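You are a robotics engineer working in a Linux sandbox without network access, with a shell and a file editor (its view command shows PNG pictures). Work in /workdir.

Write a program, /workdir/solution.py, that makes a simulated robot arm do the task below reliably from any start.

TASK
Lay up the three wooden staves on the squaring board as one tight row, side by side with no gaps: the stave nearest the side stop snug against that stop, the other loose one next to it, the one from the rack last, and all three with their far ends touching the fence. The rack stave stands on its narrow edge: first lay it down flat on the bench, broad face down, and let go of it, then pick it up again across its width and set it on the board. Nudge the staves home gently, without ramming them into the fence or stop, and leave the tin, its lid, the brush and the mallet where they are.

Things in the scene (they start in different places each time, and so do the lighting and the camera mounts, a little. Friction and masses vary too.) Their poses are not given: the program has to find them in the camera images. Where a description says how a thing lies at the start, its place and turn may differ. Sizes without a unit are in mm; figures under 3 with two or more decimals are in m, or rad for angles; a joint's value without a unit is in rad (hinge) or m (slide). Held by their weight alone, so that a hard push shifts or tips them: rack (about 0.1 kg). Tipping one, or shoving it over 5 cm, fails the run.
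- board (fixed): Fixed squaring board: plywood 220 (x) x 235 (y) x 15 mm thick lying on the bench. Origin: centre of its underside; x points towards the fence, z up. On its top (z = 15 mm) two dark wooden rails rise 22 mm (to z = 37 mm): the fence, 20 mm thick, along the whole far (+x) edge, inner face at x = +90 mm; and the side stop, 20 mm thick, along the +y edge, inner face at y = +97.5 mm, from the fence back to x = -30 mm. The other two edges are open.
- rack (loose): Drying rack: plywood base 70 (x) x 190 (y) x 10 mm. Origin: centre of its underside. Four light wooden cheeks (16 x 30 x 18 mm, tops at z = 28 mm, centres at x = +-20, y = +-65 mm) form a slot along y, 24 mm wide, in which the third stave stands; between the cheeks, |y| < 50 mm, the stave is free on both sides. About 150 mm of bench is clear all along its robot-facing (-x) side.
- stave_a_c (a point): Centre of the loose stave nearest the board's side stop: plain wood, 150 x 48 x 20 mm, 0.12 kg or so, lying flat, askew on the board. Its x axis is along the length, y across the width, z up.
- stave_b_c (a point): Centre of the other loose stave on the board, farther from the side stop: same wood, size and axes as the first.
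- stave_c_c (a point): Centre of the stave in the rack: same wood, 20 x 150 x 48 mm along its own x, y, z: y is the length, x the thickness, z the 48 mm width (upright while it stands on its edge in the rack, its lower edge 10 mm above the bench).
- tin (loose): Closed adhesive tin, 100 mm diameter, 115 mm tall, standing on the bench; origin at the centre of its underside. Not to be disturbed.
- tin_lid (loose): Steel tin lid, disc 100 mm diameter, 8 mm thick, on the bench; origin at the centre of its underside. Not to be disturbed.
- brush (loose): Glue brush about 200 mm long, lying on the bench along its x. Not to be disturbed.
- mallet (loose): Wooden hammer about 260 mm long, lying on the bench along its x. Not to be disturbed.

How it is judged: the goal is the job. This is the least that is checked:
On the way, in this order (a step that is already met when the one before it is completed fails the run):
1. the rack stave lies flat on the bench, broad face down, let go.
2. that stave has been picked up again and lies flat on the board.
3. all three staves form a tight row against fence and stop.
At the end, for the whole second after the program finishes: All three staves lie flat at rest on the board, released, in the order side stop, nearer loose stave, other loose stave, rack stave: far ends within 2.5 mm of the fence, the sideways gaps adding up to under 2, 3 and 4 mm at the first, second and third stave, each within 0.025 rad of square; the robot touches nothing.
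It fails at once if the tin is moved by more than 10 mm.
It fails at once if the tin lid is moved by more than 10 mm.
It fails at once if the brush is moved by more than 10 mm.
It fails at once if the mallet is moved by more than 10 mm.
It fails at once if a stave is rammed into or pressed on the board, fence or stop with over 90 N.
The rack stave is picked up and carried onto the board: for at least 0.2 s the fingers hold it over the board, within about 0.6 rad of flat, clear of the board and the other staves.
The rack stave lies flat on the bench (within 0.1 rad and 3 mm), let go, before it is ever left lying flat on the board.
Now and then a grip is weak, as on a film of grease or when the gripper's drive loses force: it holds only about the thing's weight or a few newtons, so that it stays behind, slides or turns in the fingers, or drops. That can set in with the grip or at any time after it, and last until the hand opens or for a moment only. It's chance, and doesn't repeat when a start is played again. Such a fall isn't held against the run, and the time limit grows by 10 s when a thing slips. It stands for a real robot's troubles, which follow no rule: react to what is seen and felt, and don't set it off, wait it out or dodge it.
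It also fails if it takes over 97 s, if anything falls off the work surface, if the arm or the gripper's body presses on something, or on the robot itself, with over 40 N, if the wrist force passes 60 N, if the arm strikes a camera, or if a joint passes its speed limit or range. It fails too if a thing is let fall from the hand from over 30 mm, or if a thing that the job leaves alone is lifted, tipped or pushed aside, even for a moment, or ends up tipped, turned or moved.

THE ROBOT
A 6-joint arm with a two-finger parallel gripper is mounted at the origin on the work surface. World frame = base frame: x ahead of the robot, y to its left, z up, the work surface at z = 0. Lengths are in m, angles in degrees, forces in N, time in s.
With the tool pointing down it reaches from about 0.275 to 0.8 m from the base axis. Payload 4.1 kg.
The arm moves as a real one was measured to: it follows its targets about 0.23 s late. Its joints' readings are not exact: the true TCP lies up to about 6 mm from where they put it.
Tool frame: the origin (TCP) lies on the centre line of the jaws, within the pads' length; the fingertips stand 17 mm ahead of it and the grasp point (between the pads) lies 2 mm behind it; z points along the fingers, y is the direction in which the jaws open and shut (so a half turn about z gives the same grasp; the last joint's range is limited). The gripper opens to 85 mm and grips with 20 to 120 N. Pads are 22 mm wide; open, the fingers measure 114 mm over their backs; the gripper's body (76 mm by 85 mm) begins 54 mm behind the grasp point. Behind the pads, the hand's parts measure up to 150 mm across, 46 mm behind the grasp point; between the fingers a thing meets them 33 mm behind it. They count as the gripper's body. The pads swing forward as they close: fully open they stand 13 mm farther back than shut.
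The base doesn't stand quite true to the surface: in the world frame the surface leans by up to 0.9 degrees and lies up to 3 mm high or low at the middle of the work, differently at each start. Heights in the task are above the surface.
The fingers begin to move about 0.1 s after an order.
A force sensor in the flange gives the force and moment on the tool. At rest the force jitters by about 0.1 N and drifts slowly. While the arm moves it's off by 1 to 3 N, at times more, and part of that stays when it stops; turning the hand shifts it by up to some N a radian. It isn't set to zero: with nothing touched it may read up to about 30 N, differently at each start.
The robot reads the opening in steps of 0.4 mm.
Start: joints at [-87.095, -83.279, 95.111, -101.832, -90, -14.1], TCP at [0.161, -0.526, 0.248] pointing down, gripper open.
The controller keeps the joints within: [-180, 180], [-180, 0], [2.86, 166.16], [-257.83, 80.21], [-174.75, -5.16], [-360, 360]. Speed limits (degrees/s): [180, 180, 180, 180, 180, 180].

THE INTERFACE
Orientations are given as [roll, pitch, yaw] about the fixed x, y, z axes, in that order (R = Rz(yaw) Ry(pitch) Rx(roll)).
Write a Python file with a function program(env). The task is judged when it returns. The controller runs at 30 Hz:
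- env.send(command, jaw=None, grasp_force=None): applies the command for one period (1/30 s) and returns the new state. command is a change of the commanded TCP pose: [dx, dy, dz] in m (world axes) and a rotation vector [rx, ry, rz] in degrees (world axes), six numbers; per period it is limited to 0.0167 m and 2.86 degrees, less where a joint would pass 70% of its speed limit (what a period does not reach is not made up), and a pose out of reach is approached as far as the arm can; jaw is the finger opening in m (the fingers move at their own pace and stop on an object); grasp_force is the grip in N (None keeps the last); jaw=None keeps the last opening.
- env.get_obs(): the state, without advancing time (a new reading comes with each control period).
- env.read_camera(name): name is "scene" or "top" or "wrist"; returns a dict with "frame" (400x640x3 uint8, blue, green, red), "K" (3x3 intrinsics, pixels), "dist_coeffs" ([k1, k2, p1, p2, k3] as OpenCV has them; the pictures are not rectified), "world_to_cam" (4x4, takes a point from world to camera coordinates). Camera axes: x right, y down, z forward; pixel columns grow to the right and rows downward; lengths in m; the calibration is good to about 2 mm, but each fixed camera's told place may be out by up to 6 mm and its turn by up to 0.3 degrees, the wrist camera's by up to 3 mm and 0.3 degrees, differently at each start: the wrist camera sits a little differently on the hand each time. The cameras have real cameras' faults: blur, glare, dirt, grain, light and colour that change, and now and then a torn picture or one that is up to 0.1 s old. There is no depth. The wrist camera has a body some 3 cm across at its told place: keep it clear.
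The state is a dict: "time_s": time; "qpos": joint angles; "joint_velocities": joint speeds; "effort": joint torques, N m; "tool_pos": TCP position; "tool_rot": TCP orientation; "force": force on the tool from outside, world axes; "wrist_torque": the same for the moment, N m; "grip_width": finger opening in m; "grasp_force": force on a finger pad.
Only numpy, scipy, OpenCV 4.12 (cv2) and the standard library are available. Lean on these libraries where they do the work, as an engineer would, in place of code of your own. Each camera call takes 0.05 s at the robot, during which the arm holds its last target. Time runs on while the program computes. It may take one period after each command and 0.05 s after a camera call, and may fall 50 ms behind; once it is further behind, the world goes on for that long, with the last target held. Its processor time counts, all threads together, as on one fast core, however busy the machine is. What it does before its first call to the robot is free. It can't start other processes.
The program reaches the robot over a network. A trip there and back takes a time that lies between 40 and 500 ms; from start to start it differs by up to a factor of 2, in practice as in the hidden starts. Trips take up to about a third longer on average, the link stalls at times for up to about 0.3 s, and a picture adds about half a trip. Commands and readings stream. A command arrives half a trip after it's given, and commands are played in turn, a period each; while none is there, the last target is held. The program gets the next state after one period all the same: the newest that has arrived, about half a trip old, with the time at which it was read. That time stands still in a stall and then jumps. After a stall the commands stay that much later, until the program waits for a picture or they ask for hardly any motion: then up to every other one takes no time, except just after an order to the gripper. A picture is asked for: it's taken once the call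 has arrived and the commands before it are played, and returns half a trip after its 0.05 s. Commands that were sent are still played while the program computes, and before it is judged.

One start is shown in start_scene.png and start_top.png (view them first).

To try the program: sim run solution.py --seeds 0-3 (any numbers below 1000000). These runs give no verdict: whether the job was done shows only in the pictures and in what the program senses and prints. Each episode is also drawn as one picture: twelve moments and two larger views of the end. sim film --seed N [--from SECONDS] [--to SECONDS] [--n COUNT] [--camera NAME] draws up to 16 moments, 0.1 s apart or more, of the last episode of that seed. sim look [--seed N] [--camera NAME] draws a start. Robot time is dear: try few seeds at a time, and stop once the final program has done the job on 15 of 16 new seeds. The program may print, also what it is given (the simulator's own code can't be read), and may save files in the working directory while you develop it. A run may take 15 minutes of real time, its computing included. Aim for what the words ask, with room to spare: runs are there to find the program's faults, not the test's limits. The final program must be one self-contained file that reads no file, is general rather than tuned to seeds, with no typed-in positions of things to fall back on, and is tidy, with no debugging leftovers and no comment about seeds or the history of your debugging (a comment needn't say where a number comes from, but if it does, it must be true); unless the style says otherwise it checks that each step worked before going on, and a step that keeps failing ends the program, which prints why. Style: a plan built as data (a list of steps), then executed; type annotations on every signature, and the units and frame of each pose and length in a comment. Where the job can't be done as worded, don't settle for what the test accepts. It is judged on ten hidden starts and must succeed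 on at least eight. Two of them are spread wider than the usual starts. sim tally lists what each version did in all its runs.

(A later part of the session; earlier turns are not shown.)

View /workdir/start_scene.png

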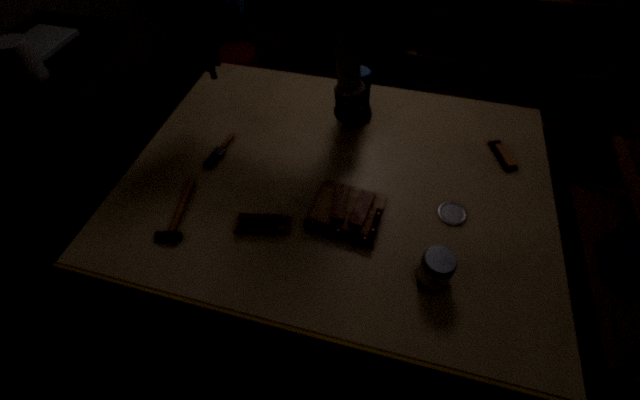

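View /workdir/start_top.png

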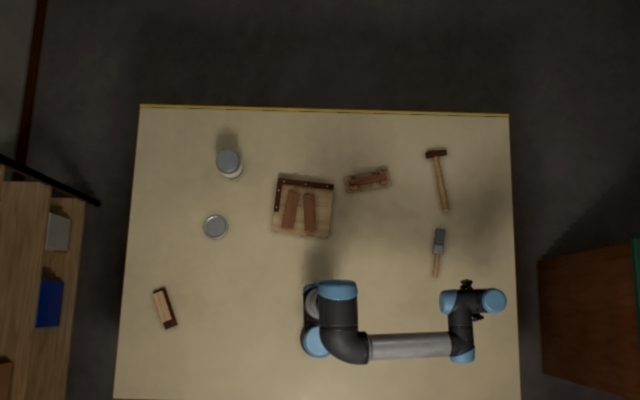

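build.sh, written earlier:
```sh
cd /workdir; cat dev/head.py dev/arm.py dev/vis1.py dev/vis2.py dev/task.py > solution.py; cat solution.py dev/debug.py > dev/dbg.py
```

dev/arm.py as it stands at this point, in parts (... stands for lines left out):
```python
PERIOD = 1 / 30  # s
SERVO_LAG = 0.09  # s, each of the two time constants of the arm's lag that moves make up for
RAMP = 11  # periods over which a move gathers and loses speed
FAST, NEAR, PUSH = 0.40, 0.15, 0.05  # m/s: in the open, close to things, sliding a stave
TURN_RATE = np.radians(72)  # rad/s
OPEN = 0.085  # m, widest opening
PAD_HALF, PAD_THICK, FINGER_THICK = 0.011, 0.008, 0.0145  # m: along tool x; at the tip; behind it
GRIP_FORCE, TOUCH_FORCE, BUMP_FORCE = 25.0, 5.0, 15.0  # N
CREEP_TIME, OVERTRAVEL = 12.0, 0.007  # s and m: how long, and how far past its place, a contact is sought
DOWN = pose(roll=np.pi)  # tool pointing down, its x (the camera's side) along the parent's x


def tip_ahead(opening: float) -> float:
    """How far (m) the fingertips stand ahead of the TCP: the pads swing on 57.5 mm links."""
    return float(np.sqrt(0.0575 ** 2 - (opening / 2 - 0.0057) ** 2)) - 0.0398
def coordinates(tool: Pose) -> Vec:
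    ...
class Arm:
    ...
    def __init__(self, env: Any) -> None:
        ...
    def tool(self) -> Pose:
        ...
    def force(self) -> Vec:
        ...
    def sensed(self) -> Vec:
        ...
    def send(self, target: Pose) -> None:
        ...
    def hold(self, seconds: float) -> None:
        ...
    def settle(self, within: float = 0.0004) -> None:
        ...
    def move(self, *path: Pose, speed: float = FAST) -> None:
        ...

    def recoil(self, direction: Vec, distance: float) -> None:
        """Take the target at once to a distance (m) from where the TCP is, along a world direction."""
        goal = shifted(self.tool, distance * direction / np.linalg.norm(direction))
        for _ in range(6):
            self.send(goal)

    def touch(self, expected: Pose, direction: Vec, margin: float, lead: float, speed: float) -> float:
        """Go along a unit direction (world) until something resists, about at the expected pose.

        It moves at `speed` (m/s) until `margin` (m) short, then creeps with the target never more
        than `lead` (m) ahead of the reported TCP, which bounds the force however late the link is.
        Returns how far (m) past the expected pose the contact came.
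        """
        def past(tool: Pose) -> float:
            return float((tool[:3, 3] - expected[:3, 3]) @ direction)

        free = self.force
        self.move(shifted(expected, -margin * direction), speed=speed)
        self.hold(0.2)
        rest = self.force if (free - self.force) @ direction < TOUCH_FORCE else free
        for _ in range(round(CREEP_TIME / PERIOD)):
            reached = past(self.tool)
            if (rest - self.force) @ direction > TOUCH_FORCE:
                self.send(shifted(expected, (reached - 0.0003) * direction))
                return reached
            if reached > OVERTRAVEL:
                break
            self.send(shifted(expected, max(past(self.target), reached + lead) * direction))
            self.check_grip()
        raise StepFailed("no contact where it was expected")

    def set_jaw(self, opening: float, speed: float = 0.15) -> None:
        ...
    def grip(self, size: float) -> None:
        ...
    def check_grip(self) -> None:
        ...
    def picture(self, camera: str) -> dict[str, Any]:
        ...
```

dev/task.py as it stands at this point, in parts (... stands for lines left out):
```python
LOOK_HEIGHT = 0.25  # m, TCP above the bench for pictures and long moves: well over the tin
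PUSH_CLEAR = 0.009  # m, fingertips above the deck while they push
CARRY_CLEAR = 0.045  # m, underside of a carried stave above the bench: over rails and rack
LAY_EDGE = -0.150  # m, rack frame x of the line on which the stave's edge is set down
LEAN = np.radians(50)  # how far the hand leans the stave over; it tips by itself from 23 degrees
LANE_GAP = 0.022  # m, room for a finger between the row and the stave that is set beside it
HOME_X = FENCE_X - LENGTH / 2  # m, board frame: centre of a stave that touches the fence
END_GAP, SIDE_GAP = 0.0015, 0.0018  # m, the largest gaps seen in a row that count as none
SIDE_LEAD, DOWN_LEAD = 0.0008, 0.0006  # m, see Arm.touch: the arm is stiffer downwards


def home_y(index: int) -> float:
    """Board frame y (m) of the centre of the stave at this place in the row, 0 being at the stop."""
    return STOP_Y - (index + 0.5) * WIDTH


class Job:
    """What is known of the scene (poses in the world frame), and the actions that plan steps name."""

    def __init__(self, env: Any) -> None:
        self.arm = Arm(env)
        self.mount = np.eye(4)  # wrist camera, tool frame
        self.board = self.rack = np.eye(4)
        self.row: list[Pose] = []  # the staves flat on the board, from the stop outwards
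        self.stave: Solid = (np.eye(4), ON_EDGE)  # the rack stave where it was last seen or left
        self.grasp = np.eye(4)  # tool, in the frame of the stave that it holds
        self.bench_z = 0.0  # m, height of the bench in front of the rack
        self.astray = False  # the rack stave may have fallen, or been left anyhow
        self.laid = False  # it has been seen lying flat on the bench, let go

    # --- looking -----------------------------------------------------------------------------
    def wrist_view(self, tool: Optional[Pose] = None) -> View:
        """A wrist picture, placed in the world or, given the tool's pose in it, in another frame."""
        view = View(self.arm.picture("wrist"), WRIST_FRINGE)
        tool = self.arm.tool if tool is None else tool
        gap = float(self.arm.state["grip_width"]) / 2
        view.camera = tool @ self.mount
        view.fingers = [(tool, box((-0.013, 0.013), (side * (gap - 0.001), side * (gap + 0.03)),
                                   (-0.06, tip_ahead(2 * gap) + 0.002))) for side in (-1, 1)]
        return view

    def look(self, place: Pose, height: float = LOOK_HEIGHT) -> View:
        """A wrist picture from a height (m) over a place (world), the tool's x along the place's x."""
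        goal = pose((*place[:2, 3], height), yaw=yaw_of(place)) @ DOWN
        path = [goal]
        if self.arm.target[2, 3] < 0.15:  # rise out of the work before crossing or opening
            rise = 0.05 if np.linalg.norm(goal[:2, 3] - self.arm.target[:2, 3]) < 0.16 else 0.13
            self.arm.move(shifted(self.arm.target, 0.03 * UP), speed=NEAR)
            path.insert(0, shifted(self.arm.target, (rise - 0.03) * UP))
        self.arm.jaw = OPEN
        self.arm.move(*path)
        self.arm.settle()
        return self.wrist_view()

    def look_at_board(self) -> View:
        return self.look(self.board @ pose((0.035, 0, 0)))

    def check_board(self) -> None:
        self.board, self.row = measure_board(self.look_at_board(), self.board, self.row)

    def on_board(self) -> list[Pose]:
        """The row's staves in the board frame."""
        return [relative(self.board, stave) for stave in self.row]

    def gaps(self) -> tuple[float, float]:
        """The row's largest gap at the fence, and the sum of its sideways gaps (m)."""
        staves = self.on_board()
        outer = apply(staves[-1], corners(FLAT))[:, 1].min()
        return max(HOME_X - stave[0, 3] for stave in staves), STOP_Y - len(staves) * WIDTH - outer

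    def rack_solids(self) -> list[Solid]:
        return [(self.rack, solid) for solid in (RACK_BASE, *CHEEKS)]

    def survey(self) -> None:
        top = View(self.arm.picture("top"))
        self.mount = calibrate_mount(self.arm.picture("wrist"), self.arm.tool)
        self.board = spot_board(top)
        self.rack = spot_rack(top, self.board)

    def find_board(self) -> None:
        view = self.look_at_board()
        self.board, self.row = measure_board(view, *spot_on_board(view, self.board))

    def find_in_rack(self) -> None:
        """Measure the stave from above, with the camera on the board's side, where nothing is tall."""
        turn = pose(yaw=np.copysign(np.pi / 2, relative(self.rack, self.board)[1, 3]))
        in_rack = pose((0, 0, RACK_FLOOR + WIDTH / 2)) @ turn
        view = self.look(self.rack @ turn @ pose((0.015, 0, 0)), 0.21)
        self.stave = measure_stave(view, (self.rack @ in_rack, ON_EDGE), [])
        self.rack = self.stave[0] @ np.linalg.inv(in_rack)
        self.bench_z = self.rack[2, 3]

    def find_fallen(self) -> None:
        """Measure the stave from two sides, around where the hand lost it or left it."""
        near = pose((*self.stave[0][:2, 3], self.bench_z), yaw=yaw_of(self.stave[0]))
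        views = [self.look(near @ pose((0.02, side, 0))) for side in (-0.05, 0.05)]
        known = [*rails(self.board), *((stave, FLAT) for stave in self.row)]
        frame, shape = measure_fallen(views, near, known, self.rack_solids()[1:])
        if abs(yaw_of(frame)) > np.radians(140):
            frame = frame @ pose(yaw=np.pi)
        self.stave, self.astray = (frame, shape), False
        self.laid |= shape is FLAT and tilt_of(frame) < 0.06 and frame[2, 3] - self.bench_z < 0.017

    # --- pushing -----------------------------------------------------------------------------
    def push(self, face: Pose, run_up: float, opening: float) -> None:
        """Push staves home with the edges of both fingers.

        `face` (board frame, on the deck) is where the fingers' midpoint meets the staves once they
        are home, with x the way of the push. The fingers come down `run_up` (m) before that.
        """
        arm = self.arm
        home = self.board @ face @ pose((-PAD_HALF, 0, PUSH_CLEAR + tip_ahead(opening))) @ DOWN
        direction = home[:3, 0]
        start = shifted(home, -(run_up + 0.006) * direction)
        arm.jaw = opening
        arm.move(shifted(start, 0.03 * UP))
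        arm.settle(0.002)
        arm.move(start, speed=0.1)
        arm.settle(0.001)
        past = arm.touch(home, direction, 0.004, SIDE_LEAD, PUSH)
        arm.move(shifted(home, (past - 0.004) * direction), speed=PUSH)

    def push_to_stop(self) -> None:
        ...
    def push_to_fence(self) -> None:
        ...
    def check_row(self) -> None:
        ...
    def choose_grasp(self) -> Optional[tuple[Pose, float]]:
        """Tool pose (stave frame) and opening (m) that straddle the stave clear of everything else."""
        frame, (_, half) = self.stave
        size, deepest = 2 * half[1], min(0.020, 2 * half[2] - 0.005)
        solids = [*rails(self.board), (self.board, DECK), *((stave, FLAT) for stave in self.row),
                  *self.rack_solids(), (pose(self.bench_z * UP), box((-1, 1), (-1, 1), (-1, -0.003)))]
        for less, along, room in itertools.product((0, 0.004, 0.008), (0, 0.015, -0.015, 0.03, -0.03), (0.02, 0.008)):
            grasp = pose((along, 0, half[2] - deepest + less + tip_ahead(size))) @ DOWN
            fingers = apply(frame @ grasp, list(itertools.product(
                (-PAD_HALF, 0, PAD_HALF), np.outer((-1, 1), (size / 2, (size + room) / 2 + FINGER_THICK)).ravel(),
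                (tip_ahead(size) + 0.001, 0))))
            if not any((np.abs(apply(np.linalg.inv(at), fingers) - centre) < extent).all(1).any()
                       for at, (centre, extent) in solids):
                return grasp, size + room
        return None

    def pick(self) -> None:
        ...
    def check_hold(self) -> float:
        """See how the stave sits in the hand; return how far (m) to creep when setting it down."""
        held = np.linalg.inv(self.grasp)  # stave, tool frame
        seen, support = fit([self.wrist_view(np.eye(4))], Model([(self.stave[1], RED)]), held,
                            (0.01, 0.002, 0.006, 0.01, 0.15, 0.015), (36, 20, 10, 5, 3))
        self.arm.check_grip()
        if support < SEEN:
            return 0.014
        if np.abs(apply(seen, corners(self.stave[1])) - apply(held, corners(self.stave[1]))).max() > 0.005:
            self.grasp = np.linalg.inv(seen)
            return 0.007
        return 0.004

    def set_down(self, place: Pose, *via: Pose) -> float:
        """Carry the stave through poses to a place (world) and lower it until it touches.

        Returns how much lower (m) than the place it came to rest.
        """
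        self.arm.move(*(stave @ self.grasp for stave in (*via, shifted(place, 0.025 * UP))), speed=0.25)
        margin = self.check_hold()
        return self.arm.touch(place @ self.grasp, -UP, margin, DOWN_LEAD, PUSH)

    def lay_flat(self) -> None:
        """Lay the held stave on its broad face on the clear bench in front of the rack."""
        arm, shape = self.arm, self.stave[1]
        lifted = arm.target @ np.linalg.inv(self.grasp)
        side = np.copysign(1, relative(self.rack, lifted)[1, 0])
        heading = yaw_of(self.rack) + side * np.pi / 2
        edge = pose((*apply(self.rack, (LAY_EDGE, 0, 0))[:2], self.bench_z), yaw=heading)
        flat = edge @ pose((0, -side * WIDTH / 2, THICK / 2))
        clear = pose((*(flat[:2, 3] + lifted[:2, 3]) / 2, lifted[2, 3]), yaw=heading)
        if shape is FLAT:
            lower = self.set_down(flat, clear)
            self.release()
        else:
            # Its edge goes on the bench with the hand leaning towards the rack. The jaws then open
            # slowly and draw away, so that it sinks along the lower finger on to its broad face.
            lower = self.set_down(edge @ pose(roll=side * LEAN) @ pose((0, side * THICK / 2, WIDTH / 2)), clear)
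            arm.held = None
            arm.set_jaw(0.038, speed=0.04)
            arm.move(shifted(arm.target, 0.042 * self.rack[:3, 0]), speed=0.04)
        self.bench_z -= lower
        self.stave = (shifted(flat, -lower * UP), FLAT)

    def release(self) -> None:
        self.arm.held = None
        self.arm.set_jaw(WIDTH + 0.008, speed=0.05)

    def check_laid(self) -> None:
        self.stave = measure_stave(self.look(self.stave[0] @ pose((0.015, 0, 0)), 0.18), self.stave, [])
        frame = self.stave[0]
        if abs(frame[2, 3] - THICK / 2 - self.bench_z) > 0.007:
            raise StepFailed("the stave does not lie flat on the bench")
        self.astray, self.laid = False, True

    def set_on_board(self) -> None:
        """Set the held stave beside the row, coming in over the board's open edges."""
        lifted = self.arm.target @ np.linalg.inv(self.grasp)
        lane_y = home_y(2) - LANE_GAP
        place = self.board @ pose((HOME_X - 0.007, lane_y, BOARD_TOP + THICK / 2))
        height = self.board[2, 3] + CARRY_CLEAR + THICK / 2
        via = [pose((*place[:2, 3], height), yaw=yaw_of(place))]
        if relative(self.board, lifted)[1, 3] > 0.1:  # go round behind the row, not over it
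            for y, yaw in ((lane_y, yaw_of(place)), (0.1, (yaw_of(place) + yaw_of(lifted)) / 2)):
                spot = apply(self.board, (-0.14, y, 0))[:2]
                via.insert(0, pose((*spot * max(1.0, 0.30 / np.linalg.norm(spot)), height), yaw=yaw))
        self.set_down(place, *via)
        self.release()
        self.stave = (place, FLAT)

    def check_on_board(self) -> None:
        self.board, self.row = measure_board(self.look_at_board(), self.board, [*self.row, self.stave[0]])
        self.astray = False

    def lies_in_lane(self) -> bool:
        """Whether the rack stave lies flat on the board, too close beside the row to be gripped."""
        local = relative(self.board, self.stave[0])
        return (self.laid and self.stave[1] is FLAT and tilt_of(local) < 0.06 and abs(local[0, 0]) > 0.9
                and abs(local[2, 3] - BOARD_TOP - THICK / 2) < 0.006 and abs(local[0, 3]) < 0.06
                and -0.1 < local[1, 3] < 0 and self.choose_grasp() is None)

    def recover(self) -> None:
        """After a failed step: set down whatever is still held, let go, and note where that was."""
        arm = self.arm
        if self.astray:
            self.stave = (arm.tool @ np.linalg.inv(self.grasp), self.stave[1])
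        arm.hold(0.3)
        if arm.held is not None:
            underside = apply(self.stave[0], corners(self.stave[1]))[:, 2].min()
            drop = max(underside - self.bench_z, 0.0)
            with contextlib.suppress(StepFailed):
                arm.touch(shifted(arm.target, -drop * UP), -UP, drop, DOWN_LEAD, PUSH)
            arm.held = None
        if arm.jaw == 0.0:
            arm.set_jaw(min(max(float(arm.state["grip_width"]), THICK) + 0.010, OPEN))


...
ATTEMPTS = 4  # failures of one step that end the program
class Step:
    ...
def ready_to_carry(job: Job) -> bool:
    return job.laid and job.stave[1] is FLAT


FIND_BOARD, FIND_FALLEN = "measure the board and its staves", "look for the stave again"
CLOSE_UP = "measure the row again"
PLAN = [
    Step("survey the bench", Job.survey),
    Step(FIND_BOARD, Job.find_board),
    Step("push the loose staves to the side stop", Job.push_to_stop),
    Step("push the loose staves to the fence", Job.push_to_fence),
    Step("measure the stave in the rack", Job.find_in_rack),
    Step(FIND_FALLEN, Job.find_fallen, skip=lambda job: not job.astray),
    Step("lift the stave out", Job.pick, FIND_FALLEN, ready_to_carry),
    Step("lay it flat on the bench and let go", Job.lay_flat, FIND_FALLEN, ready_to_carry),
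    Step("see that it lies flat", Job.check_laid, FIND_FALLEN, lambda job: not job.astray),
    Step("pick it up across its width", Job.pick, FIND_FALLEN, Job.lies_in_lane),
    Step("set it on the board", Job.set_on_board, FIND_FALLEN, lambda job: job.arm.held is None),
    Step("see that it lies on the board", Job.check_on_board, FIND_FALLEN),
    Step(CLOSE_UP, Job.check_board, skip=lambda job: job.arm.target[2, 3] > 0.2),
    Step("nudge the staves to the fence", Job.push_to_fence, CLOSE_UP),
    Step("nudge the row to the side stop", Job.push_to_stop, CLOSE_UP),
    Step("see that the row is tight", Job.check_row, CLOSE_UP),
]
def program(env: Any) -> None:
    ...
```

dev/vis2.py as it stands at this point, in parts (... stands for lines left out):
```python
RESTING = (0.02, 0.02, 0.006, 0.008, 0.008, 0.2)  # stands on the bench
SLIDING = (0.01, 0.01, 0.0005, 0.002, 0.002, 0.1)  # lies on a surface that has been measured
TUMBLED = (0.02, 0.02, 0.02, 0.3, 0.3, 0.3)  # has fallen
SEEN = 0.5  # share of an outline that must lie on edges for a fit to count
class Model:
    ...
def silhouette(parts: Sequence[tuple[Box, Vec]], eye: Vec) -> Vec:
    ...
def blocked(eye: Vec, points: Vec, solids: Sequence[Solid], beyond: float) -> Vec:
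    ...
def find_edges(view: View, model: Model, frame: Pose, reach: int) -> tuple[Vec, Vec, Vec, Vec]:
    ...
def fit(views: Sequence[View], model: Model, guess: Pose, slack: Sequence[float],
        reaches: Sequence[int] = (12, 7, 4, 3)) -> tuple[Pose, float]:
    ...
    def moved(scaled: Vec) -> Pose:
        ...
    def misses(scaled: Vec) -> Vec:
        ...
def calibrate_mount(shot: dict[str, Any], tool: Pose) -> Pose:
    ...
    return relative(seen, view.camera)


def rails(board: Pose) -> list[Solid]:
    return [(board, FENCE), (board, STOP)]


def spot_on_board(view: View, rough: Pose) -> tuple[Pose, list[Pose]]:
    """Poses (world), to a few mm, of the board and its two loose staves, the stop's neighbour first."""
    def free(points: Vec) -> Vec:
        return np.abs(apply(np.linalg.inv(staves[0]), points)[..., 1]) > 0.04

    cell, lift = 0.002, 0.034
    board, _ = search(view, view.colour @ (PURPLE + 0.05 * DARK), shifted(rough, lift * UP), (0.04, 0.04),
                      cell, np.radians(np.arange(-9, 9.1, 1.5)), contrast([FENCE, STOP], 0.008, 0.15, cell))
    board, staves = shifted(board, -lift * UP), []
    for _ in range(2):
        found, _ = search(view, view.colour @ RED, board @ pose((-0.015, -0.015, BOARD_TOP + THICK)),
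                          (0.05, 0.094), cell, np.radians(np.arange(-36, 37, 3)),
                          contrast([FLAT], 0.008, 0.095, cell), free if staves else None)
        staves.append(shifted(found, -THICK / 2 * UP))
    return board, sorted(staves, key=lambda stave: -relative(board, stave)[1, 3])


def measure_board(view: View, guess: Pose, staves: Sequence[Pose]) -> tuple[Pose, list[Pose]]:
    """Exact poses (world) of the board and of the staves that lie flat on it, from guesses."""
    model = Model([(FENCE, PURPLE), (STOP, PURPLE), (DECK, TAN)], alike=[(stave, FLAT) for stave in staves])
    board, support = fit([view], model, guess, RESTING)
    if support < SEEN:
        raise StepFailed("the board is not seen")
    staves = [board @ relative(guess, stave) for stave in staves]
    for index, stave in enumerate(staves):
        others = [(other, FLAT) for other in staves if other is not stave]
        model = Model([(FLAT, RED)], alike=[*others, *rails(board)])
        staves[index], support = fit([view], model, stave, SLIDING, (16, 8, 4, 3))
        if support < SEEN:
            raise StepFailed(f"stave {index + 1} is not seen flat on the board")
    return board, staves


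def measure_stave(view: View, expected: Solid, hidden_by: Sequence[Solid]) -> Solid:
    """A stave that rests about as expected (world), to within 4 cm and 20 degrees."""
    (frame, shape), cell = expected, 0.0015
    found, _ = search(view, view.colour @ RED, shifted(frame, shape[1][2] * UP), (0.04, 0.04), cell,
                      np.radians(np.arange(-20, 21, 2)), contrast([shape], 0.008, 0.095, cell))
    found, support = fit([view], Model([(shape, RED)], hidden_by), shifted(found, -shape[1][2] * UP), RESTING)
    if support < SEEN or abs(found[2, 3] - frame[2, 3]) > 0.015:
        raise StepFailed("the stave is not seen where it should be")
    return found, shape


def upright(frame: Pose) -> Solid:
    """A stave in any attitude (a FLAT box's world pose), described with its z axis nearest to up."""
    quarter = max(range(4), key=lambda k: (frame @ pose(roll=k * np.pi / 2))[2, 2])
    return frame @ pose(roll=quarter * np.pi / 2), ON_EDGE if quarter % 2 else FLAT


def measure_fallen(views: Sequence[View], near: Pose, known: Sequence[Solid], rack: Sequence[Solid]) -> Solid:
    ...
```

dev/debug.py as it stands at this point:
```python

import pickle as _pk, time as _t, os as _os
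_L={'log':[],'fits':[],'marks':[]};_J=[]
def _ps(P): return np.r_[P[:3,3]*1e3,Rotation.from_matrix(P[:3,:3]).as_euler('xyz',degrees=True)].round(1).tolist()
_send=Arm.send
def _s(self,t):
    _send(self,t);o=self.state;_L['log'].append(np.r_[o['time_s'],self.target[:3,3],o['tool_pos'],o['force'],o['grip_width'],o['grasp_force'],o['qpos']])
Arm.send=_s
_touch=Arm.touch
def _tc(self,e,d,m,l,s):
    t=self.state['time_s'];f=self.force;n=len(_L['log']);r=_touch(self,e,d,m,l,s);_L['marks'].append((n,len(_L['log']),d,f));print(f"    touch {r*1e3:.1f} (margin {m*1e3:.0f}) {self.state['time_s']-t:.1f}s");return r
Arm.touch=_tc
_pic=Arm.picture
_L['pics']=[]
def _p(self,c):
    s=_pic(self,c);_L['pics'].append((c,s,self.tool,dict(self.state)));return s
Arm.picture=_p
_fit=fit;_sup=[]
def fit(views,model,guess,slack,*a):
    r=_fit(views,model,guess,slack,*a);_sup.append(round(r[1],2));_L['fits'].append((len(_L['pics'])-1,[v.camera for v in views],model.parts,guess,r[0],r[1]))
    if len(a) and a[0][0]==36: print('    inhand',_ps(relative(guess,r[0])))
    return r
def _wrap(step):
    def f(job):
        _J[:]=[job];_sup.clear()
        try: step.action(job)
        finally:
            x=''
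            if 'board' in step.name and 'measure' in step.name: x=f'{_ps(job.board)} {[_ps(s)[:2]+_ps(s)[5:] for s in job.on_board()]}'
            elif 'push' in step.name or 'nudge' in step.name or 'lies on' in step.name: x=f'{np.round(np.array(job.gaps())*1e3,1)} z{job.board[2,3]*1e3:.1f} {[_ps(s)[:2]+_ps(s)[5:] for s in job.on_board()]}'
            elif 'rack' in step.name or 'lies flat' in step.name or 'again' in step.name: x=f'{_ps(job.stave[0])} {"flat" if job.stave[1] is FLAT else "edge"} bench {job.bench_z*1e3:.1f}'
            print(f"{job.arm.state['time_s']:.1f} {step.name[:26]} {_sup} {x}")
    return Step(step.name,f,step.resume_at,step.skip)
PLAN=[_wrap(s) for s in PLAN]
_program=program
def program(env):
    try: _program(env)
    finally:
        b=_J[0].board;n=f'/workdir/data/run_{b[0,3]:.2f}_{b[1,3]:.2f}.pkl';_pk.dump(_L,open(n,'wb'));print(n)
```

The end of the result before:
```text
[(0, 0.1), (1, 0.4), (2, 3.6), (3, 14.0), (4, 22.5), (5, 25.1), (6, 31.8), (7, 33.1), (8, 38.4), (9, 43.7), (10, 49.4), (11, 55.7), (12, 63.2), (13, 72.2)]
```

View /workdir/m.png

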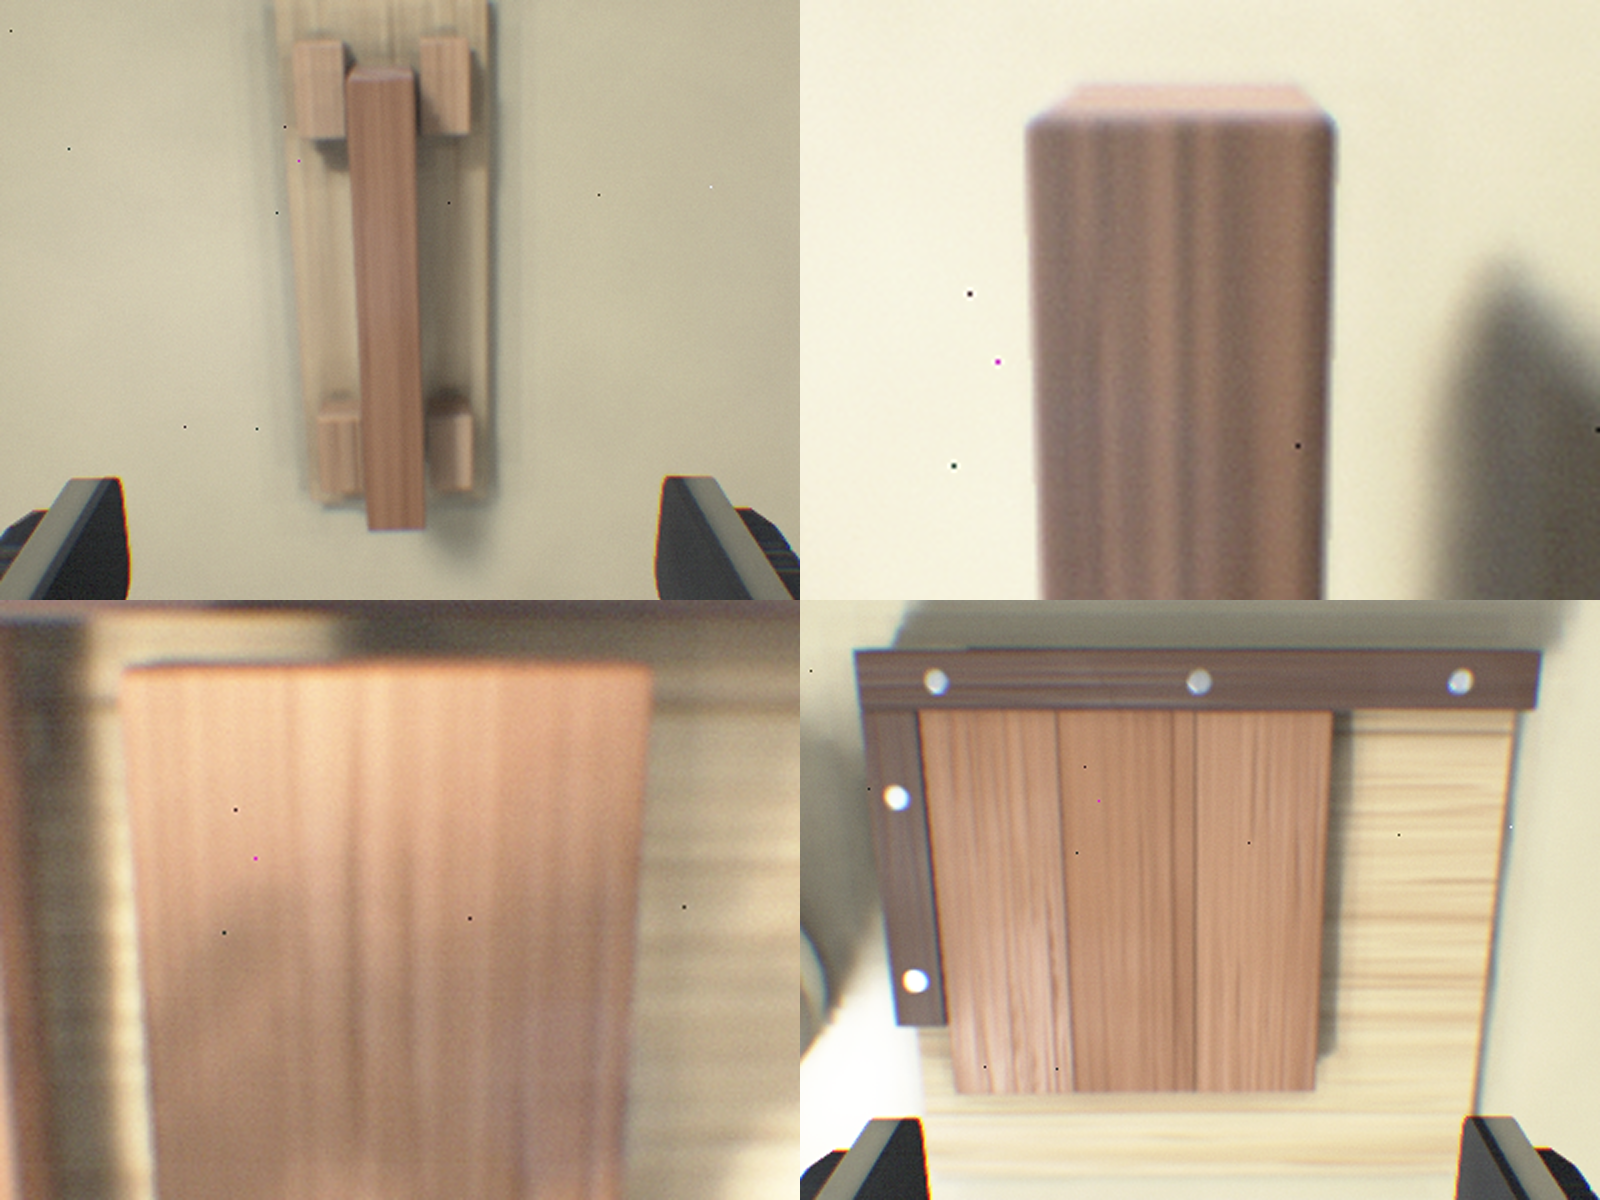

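```bash
cd /workdir; python3 - <<'E'
def rep(f,*pairs):
    s=open(f).read()
    for a,b in pairs:
        assert s.count(a)==1,(f,a,s.count(a))
        s=s.replace(a,b)
    open(f,'w').write(s)
def between(f,a,b,new):
    s=open(f).read();i=s.index(a);j=s.index(b,i);open(f,'w').write(s[:i]+new+s[j:])
rep('dev/arm.py',
("margin: float, lead: float, speed: float) -> float:","margin: float, lead: float) -> Optional[float]:"),
("It moves at `speed` (m/s) until","It moves steadily until"),
("the contact came.\n","the contact came, or None if there was none.\n"),
("direction), speed=speed)","direction), speed=PUSH)"),
("reached - 0.0003","reached - 0.0005"),
('''        raise StepFailed("no contact where it was expected")''',"        return None"),
("12.0, 0.007","12.0, 0.006"))
between('dev/vis2.py','def spot_on_board','def measure_board','''def spot_on_board(view: View, rough: Pose, count: int) -> tuple[Pose, list[Pose]]:
    """Poses (world), to a few mm, of the board and of the staves on it, from the stop outwards."""
    def free(points: Vec) -> Vec:
        return np.all([np.abs(apply(np.linalg.inv(stave), points)[..., 1]) > 0.044 for stave in staves], 0)

    cell, lift = 0.002, 0.034
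    board, _ = search(view, view.colour @ (PURPLE + 0.05 * DARK), shifted(rough, lift * UP), (0.04, 0.04),
                      cell, np.radians(np.arange(-9, 9.1, 1.5)), contrast([FENCE, STOP], 0.008, 0.15, cell))
    board, staves = shifted(board, -lift * UP), []
    for _ in range(count):
        found, _ = search(view, view.colour @ RED, board @ pose((-0.025, -0.018, BOARD_TOP + THICK)),
                          (0.042, 0.092), cell, np.radians(np.arange(-36, 37, 3)),
                          contrast([FLAT], 0.008, 0.095, cell), free if staves else None)
        staves.append(shifted(found, -THICK / 2 * UP))
    return board, sorted(staves, key=lambda stave: -relative(board, stave)[1, 3])


''')
between('dev/vis2.py','def measure_stave','def upright','''def measure_stave(views: Sequence[View], expected: Solid, holders: Sequence[Solid] = ()) -> Solid:
    """A stave that rests within 4 cm and 20 degrees of where it is expected, among its holders (world)."""
    (frame, shape), cell = expected, 0.0015
    rise = (shape[1][2] - 0.005) * UP
    found, _ = search(views[0], views[0].colour @ RED, shifted(frame, rise), (0.04, 0.04), cell,
                      np.radians(np.arange(-20, 21, 2)), contrast([shape], 0.01, 0.095, cell))
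    found = shifted(found, -rise)
    model = Model([(shape, RED)], [(found @ relative(frame, at), solid) for at, solid in holders])
    found, support = fit(views, model, found, RESTING, (16, 10, 6, 4, 3))
    if support < SEEN or abs(found[2, 3] - frame[2, 3]) > 0.02:
        raise StepFailed("the stave is not seen where it should be")
    return found, shape


''')
T='dev/task.py'
rep(T,
("END_GAP, SIDE_GAP = 0.0015, 0.0018","END_GAP, SIDE_GAP = 0.0018, 0.0018"),
("0.0008, 0.0006","0.0015, 0.0008"),
("        self.laid = False","        self.searches = 0  # times it has been looked for in vain\n        self.laid = False"),
("start = shifted(home, -(run_up + 0.006)","start = shifted(home, -(run_up + 0.009)"),
('''        past = arm.touch(home, direction, 0.004, SIDE_LEAD, PUSH)
        arm.move(shifted(home, (past - 0.004) * direction), speed=PUSH)
''','''        past = arm.touch(home, direction, 0.004, SIDE_LEAD)
        arm.move(shifted(arm.target, -0.004 * direction), speed=PUSH)
        if past is None:
            raise StepFailed("the staves met nothing")
'''),
('''        if support < SEEN:
            return 0.014''','''        if support < SEEN:
            return 0.016'''),
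("            return 0.007\n        return 0.004","            return 0.008\n        return 0.005"),
('''        return self.arm.touch(place @ self.grasp, -UP, margin, DOWN_LEAD, PUSH)
''','''        lower = self.arm.touch(place @ self.grasp, -UP, margin, DOWN_LEAD)
        if lower is None or lower > 0.003:  # it may have slid up the pads: give the fingertips room
            lower = 0.0 if lower is None else 0.003
            self.arm.move(shifted(place, -lower * UP) @ self.grasp, speed=PUSH)
        return lower
'''),
("        self.bench_z -= lower\n        self.stave = (shifted(flat, -lower * UP), FLAT)","        self.bench_z -= np.clip(lower, -0.003, 0.003)\n        self.stave = (shifted(flat, (self.bench_z - edge[2, 3]) * UP), FLAT)"),
('''            with contextlib.suppress(StepFailed):
                arm.touch(shifted(arm.target, -drop * UP), -UP, drop, DOWN_LEAD, PUSH)
            arm.held = None
''','''            arm.held = None
            with contextlib.suppress(StepFailed):
                arm.touch(shifted(arm.target, -drop * UP), -UP, drop, DOWN_LEAD)
'''),
)
between(T,"    def find_board","    # --- pushing",'''    def find_board(self) -> None:
        """Measure the board and its staves: from where they were if that fits, or else afresh."""
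        view = self.look_at_board()
        if self.row:
            with contextlib.suppress(StepFailed):
                self.board, self.row = measure_board(view, self.board, self.row)
                return
        self.board, self.row = measure_board(view, *spot_on_board(view, self.board, len(self.row) or 2))

    def look_twice(self, place: Pose, height: float) -> list[View]:
        """Pictures from a height (m) on either side of a stave's place (world), the nearer side first."""
        spots = sorted((place @ pose((0.015, side, 0)) for side in (-0.045, 0.045)),
                       key=lambda spot: np.linalg.norm(spot[:2, 3] - self.arm.target[:2, 3]))
        return [self.look(spot, height) for spot in spots]

    def find_in_rack(self) -> None:
        """Measure the stave, with the camera turned to the board's side, where nothing is tall."""
        side = np.copysign(1, relative(self.rack, self.board)[1, 3])
        in_rack = pose((0, 0, RACK_FLOOR + WIDTH / 2), yaw=side * np.pi / 2)
        views = self.look_twice(self.rack @ in_rack, 0.21)
        self.stave = measure_stave(views, (self.rack @ in_rack, ON_EDGE), self.rack_solids()[1:])
        self.rack = self.stave[0] @ np.linalg.inv(in_rack)
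        self.bench_z = self.rack[2, 3]

    def find_fallen(self) -> None:
        """Measure the stave around where the hand lost it or left it, from higher after each miss."""
        near = pose((*self.stave[0][:2, 3], self.bench_z), yaw=yaw_of(self.stave[0]))
        views = self.look_twice(near, LOOK_HEIGHT + 0.04 * self.searches)
        self.searches += 1
        known = [*rails(self.board), *((stave, FLAT) for stave in self.row)]
        frame, shape = measure_fallen(views, near, known, self.rack_solids()[1:])
        if abs(yaw_of(frame)) > np.radians(140):
            frame = frame @ pose(yaw=np.pi)
        self.stave, self.astray, self.searches = (frame, shape), False, 0
        self.laid |= shape is FLAT and tilt_of(frame) < 0.05 and frame[2, 3] - THICK / 2 < self.bench_z + 0.004

''')
between(T,"    def check_laid","    def set_on_board",'''    def check_laid(self) -> None:
        self.stave = measure_stave(self.look_twice(self.stave[0], 0.18), self.stave)
        underside = self.stave[0][2, 3] - THICK / 2
        if abs(underside - self.bench_z) > 0.007:
            raise StepFailed("the stave does not lie flat on the bench")
        self.bench_z, self.astray, self.laid = underside, False, True

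''')
between(T,"    def check_on_board","    def lies_in_lane",'''    def check_on_board(self) -> None:
        local = relative(self.board, self.stave[0])
        guess = self.board @ pose((*local[:2, 3], BOARD_TOP + THICK / 2), yaw=np.arctan(local[1, 0] / local[0, 0]))
        self.board, self.row = measure_board(self.look_at_board(), self.board, [*self.row, guess])
        self.astray = False

    def lies_square(self) -> bool:
        """Whether the outermost stave is near and square enough to be pushed from its end."""
        return abs(yaw_of(self.on_board()[-1])) < 0.07 and self.gaps()[1] < LANE_GAP + 0.015

''')
rep(T,
('''    Step("push the loose staves to the side stop", Job.push_to_stop),
    Step("push the loose staves to the fence", Job.push_to_fence),''',
'''    Step("push the loose staves to the side stop", Job.push_to_stop, FIND_BOARD),
    Step("push the loose staves to the fence", Job.push_to_fence, FIND_BOARD),'''),
('''    Step(CLOSE_UP, Job.check_board, skip=lambda job: job.arm.target[2, 3] > 0.2),
''','''    Step("square the stave up", Job.push_to_stop, CLOSE_UP, Job.lies_square),
'''),
('''    Step("square the stave up",''','''    Step(CLOSE_UP, Job.find_board, skip=lambda job: job.measured),
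    Step("square the stave up",'''),
("        self.astray = False  #","        self.measured = False  # the row is as last measured: no step has failed since\n        self.astray = False  #"),
("        self.astray = False\n\n    def lies_square","        self.astray, self.measured = False, True\n\n    def lies_square"),
("        arm = self.arm\n        if self.astray:\n            self.stave =","        arm, self.measured = self.arm, False\n        if self.astray and arm.jaw == 0.0:\n            self.stave ="),
)
rep('dev/debug.py',("def _tc(self,e,d,m,l,s):","def _tc(self,e,d,m,l):"),("_touch(self,e,d,m,l,s)","_touch(self,e,d,m,l)"),("{r*1e3:.1f} (margin","{r and round(r*1e3,1)} (margin"))
E
sh dev/build.sh; rm data/run*; sim run dev/dbg.py --seeds 0,9,11,35,46 | grep -v drawn | cut -c1-170
```

```text
seed 0: ran (65.82 s, 1.28 s of it while the program computed)
  peaks (forces smoothed over 0.04 s; joint_speed as a share of its limit): {'wrist_N': 14.01, 'joint_speed': 0.55}
  printed:
    0.4 survey the bench [1.0] 
    3.6 measure the board and its  [0.83, 0.81, 1.0] [578.0, 240.4, 7.6, 0.1, -0.4, -11.8] [[-8.5, 56.2, 5.7], [-21.1, -36.4, 6.8]]
        touch -0.8 (margin 4) 3.3s
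    13.0 push the loose staves to t [0.84, 0.94, 1.0] [33.6  0.1] z7.3 [[-8.0, 75.3, 0.7], [-18.6, 25.5, -0.1]]
        touch -0.2 (margin 4) 2.7s
    20.2 push the loose staves to t [0.85, 0.94, 1.0] [1.4 0.3] z7.4 [[13.6, 74.9, 0.3], [14.2, 25.6, -0.3]]
    23.9 measure the stave in the r [0.85] [571.0, -91.8, 38.1, -0.0, 0.1, 91.8] edge bench 4.1
    27.5 lift the stave out [] 
        inhand [-0.9, -0.0, -1.4, 0.0, 0.8, -0.0]
        touch 0.7 (margin 5) 3.8s
    35.3 lay it flat on the bench a [1.0] 
    38.6 see that it lies flat [0.85] [443.1, -96.6, 14.0, 0.0, -0.2, 91.6] flat bench 4.0
    42.0 pick it up across its widt [] 
        inhand [1.5, 0.1, -0.9, -0.0, 0.1, -0.1]
        touch -0.8 (margin 5) 3.0s
    47.6 set it on the board [0.98] 
    49.6 see that it lies on the bo [0.83, 1.0, 1.0, 0.97] [ 5.3 21.7] z7.4 [[13.7, 75.0, 0.3], [14.3, 25.7, -0.2], [9.7, -43.9, 0.2]]
        touch -0.3 (margin 4) 2.0s
    56.0 nudge the staves to the fe [0.86, 0.94, 1.0, 0.93] [ 1.3 21.5] z7.4 [[13.7, 74.7, 0.0], [14.3, 25.7, -0.3], [14.1, -43.8, 0.2]]
        touch -0.5 (margin 4) 2.3s
    64.3 nudge the row to the side  [0.86, 0.94, 1.0, 0.98] [1.3 0. ] z7.4 [[13.7, 74.6, 0.0], [14.3, 25.5, 0.2], [14.1, -22.3, -0.2]]
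    The row is tight: gaps seen 1.3 mm at the fence, 0.0 mm sideways.
    64.3 see that the row is tight [] 
    /workdir/data/run_0.58_0.24.pkl
seed 9: ran (66.21 s, 1.27 s of it while the program computed)
  peaks (forces smoothed over 0.04 s; joint_speed as a share of its limit): {'wrist_N': 15.06, 'joint_speed': 0.51}
  printed:
    0.3 survey the bench [1.0] 
    2.6 measure the board and its  [0.96, 0.8, 0.72] [550.9, -256.5, 4.2, -0.3, 0.2, 7.2] [[-14.4, 53.3, -7.6], [-16.4, -39.8, -1.2]]
        touch 1.5 (margin 4) 3.8s
    12.5 push the loose staves to t [0.98, 0.74, 0.75] [32.3 -1. ] z4.3 [[-15.7, 74.0, 0.2], [-17.3, 26.9, -0.3]]
        touch -0.8 (margin 4) 2.4s
    19.4 push the loose staves to t [0.98, 1.0, 1.0] [ 0.5 -0.3] z4.3 [[14.5, 74.0, 0.3], [14.8, 26.6, -0.6]]
    22.8 measure the stave in the r [0.94] [502.8, 269.8, 35.3, -0.2, -0.0, -54.3] edge bench 1.3
    25.9 lift the stave out [] 
        inhand [-3.4, 0.1, -0.3, -0.0, 1.0, 0.0]
        touch -0.4 (margin 5) 3.2s
    33.0 lay it flat on the bench a [0.74] 
    36.2 see that it lies flat [0.79] [398.4, 195.2, 11.2, -0.1, -0.2, -54.2] flat bench 1.2
    39.7 pick it up across its widt [] 
        inhand [-0.8, 0.2, 0.7, -0.0, -0.3, -0.0]
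        touch 0.8 (margin 5) 3.6s
    47.1 set it on the board [0.94] 
    49.0 see that it lies on the bo [0.98, 1.0, 1.0, 0.51] [ 7.9 23.4] z4.3 [[14.4, 74.1, 0.5], [14.8, 26.6, -0.6], [7.1, -45.4, 0.4]]
        touch -1.0 (margin 4) 1.9s
    53.5 nudge the staves to the fe [] [ 7.9 23.4] z4.3 [[14.4, 74.1, 0.5], [14.8, 26.6, -0.6], [7.1, -45.4, 0.4]]
    53.5 s: could not nudge the staves to the fence: the hand met an unexpected resistance.
    55.8 measure the row again [0.97, 1.0, 1.0, 0.56] [564.4, -299.3, 29.7, -0.5, 0.2, 7.2] flat bench 1.2
    55.8 nudge the staves to the fe [] [ 0.5 23.2] z4.3 [[14.5, 74.2, 0.5], [14.9, 26.5, -0.5], [14.9, -45.4, 0.2]]
        touch 1.1 (margin 4) 2.8s
    64.7 nudge the row to the side  [0.97, 1.0, 1.0, 1.0] [ 0.6 -0.5] z4.2 [[14.4, 74.0, 0.3], [14.8, 25.5, 0.4], [15.0, -21.8, 0.2]]
    The row is tight: gaps seen 0.6 mm at the fence, -0.5 mm sideways.
    64.7 see that the row is tight [] 
    /workdir/data/run_0.55_-0.26.pkl
seed 11: ran (76.32 s, 1.57 s of it while the program computed)
  peaks (forces smoothed over 0.04 s; joint_speed as a share of its limit): {'wrist_N': 18.38, 'joint_speed': 0.48}
  printed:
    0.3 survey the bench [1.0] 
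    3.0 measure the board and its  [0.98, 0.96, 0.62] [448.0, 96.2, -1.2, -0.2, -0.5, -11.7] [[-11.9, 51.4, 2.7], [-11.3, -47.7, -13.7]]
        touch 1.7 (margin 4) 4.2s
    13.4 push the loose staves to t [0.87, 1.0, 1.0] [32.5 -0.3] z-1.8 [[-11.4, 73.5, -0.4], [-17.5, 25.8, 0.0]]
        touch 0.3 (margin 4) 2.7s
    18.5 push the loose staves to t [] [32.5 -0.3] z-1.8 [[-11.4, 73.5, -0.4], [-17.5, 25.8, 0.0]]
    18.5 s: could not push the loose staves to the fence: the hand met an unexpected resistance.
    20.9 measure the board and its  [0.9, 0.29, 0.89, 1.0, 1.0] [447.7, 96.1, -1.4, -0.5, -0.8, -11.7] [[15.1, 73.4, -0.3], [15.2, 25.6, -0.1]]
        touch 1.5 (margin 4) 2.2s
    29.1 push the loose staves to t [0.88, 1.0, 1.0] [-0.4 -0.2] z-1.7 [[15.4, 73.7, -0.2], [15.4, 25.8, -0.1]]
    29.1 push the loose staves to t [] [-0.4 -0.2] z-1.7 [[15.4, 73.7, -0.2], [15.4, 25.8, -0.1]]
    32.1 measure the stave in the r [0.8] [663.2, -128.6, 35.6, -0.3, 0.1, 79.9] edge bench 1.6
    35.1 lift the stave out [] 
        inhand [2.7, -0.1, -3.2, -0.0, -6.3, -0.1]
        touch -3.2 (margin 8) 3.9s
    42.8 lay it flat on the bench a [1.0] 
    46.1 see that it lies flat [0.98] [547.4, -105.3, 10.9, 0.0, -0.1, 72.0] flat bench 0.9
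    49.4 pick it up across its widt [] 
        inhand [1.2, 0.2, -1.2, -0.0, 0.3, -0.1]
        touch 4.2 (margin 5) 5.4s
    57.4 set it on the board [0.98] 
    59.3 see that it lies on the bo [0.89, 1.0, 1.0, 0.89] [ 5.4 23.8] z-1.6 [[15.6, 73.7, -0.2], [15.6, 25.9, -0.1], [9.6, -46.2, -0.1]]
        touch 0.5 (margin 4) 2.2s
    64.1 nudge the staves to the fe [] [ 5.4 23.8] z-1.6 [[15.6, 73.7, -0.2], [15.6, 25.9, -0.1], [9.6, -46.2, -0.1]]
    64.1 s: could not nudge the staves to the fence: the hand met an unexpected resistance.
    66.4 measure the row again [0.95, 1.0, 1.0, 1.0] [446.1, 51.4, 23.9, -0.6, -1.0, -11.5] flat bench 0.9
    66.4 nudge the staves to the fe [] [-0.2 23.7] z-1.8 [[15.8, 73.8, -0.2], [15.9, 25.7, 0.0], [15.2, -46.2, 0.0]]
        touch 1.2 (margin 4) 2.7s
    74.8 nudge the row to the side  [0.91, 1.0, 1.0, 1.0] [-0.3  0.2] z-1.6 [[15.3, 73.6, -0.1], [15.5, 25.5, -0.2], [15.3, -22.7, -0.0]]
    The row is tight: gaps seen -0.3 mm at the fence, 0.2 mm sideways.
    74.8 see that the row is tight [] 
    /workdir/data/run_0.45_0.10.pkl
seed 35: ran (104.01 s, 5.04 s of it while the program computed)
  peaks (forces smoothed over 0.04 s; joint_speed as a share of its limit): {'wrist_N': 11.59, 'joint_speed': 0.55}
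  printed:
    0.2 survey the bench [1.0] 
    2.3 measure the board and its  [0.98, 0.75, 0.89] [524.7, -310.0, 2.4, -0.1, -0.0, 11.6] [[-9.9, 56.1, 7.5], [-13.0, -78.2, -2.4]]
        touch 0.4 (margin 4) 4.2s
    12.5 push the loose staves to t [0.97, 0.59, 0.66] [37.3  0.1] z1.7 [[-9.7, 74.1, -0.6], [-22.3, 25.6, 0.2]]
        touch 0.4 (margin 4) 2.7s
    19.6 push the loose staves to t [0.99, 0.59, 0.8] [0.4 0.1] z1.7 [[14.6, 74.5, 0.0], [14.7, 25.4, -0.0]]
    22.7 measure the stave in the r [0.56] [589.6, 88.0, 36.8, 0.1, 0.0, -82.3] edge bench 2.8
    25.7 lift the stave out [] 
        inhand [-0.2, 0.3, -2.9, -0.0, -0.3, 0.0]
        touch 0.8 (margin 5) 3.5s
    32.7 lay it flat on the bench a [1.0] 
    35.8 see that it lies flat [0.68] [464.5, 70.1, 13.3, -0.0, -0.0, -82.6] flat bench 3.3
    38.6 pick it up across its widt [] 
    38.6 s: could not pick it up across its width: the stave slipped out of the fingers.
    42.1 look for the stave again [0.86, 0.86, 0.69, 0.7, 0.42] [465.6, 70.2, 13.3, 2.5, -0.2, -82.8] flat bench 3.3
    45.8 pick it up across its widt [] 
        inhand [-1.3, 0.0, 1.3, 0.0, 2.1, 0.2]
        touch -0.8 (margin 5) 2.9s
    52.2 set it on the board [0.93] 
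    54.0 see that it lies on the bo [0.98, 0.47] [0.4 0.1] z1.7 [[14.6, 74.5, 0.0], [14.7, 25.4, -0.0]]
    54.0 s: could not see that it lies on the board: stave 1 is not seen flat on the board.
    56.0 look for the stave again [0.14, 0.04, 0.1, 0.12, 0.06] [541.1, -351.7, 26.7, -0.0, 0.1, 11.7] flat bench 3.3
    56.0 s: could not look for the stave again: the stave is not to be seen.
    58.5 look for the stave again [0.81, 0.81, 0.67, 0.76, 0.6] [539.4, -352.4, 32.2, 4.8, -0.3, 11.5] flat bench 3.3
    62.1 pick it up across its widt [] 
        inhand [1.5, 0.0, -5.7, 0.0, 1.2, 0.2]
        touch -2.0 (margin 8) 3.3s
    66.5 set it on the board [0.89] 
    68.3 see that it lies on the bo [0.97, 0.47] [0.4 0.1] z1.7 [[14.6, 74.5, 0.0], [14.7, 25.4, -0.0]]
    68.3 s: could not see that it lies on the board: stave 1 is not seen flat on the board.
    70.2 look for the stave again [0.2, 0.12, 0.11, 0.13, 0.14] [541.1, -351.7, 26.7, -0.0, 0.1, 11.7] flat bench 3.3
    70.2 s: could not look for the stave again: the stave is not to be seen.
    72.8 look for the stave again [0.81, 0.81, 0.66, 0.77, 0.32] [539.9, -352.6, 31.9, 5.0, -0.1, 11.6] flat bench 3.3
    76.1 pick it up across its widt [] 
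        inhand [0.7, -0.0, -7.0, -0.0, -1.1, 0.3]
        touch -0.5 (margin 8) 3.9s
    81.0 set it on the board [0.79] 
    82.9 see that it lies on the bo [0.98, 0.59, 0.87, 0.74] [ 8.  23.4] z2.0 [[14.7, 74.8, 0.4], [14.8, 25.6, -0.1], [7.0, -45.3, -0.4]]
        touch 0.0 (margin 4) 2.0s
    89.1 nudge the staves to the fe [0.99, 0.59, 0.93, 0.85] [ 0.3 23.7] z1.7 [[14.7, 74.5, 0.1], [14.9, 25.4, 0.0], [15.3, -45.5, -0.6]]
        touch 0.2 (margin 4) 2.5s
    97.4 nudge the row to the side  [0.99, 0.59, 0.0] [0.3 0. ] z1.7 [[14.7, 73.5, 0.0], [14.9, 25.5, 0.0], [15.3, -22.5, 0.0]]
    97.4 s: could not nudge the row to the side stop: stave 2 is not seen flat on the board.
    98.4 measure the row again [0.98, 0.59, 0.0, 0.98, 0.06] [541.1, -351.7, 26.7, -0.0, 0.1, 11.7] flat bench 3.3
    98.4 s: could not measure the row again: stave 1 is not seen flat on the board.
    99.6 measure the row again [0.98, 0.53, 0.0, 0.98, 0.09] [541.1, -351.7, 26.7, -0.0, 0.1, 11.7] flat bench 3.3
    99.6 s: could not measure the row again: stave 1 is not seen flat on the board.
    100.8 measure the row again [0.98, 0.53, 0.0, 0.98, 0.07] [541.1, -351.7, 26.7, -0.0, 0.1, 11.7] flat bench 3.3
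    100.8 s: could not measure the row again: stave 1 is not seen flat on the board.
    102.0 measure the row again [0.98, 0.59, 0.0, 0.99, 0.09] [541.1, -351.7, 26.7, -0.0, 0.1, 11.7] flat bench 3.3
    102.0 s: could not measure the row again: stave 1 is not seen flat on the board.
    Giving up after 4 attempts.
    /workdir/data/run_0.52_-0.31.pkl
seed 46: ran (25.82 s, 1.77 s of it while the program computed)
  peaks (forces smoothed over 0.04 s; joint_speed as a share of its limit): {'wrist_N': 17.33, 'joint_speed': 0.44}
  printed:
    0.3 survey the bench [1.0] 
    3.3 measure the board and its  [0.94, 0.61, 0.97] [592.3, 155.1, 1.1, -0.2, -0.6, 3.3] [[-12.7, 56.8, 4.6], [-18.3, -57.3, 0.5]]
        touch 0.3 (margin 4) 3.8s
    13.0 push the loose staves to t [0.96, 0.94, 0.79] [32.6 -0.5] z0.7 [[-12.5, 74.2, 0.2], [-17.6, 26.1, -0.1]]
        touch -0.6 (margin 4) 2.4s
    18.0 push the loose staves to t [] [32.6 -0.5] z0.7 [[-12.5, 74.2, 0.2], [-17.6, 26.1, -0.1]]
    18.0 s: could not push the loose staves to the fence: the hand met an unexpected resistance.
    20.3 measure the board and its  [0.98, 0.46, 0.98, 0.09] [591.8, 155.0, 0.7, -0.5, -0.7, 3.3] [[-12.5, 74.2, 0.2], [-17.6, 26.1, -0.1]]
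    20.3 s: could not measure the board and its staves: stave 1 is not seen flat on the board.
    21.5 measure the board and its  [0.98, 0.44, 0.98, 0.11] [591.8, 155.0, 0.7, -0.5, -0.7, 3.3] [[-12.5, 74.2, 0.2], [-17.6, 26.1, -0.1]]
    21.5 s: could not measure the board and its staves: stave 1 is not seen flat on the board.
    22.6 measure the board and its  [0.98, 0.46, 0.98, 0.07] [591.8, 155.0, 0.7, -0.5, -0.7, 3.3] [[-12.5, 74.2, 0.2], [-17.6, 26.1, -0.1]]
    22.6 s: could not measure the board and its staves: stave 1 is not seen flat on the board.
    23.8 measure the board and its  [0.98, 0.38, 0.98, 0.11] [591.8, 155.0, 0.7, -0.5, -0.7, 3.3] [[-12.5, 74.2, 0.2], [-17.6, 26.1, -0.1]]
    23.8 s: could not measure the board and its staves: stave 1 is not seen flat on the board.
    Giving up after 4 attempts.
    /workdir/data/run_0.59_0.16.pkl
5 run
```

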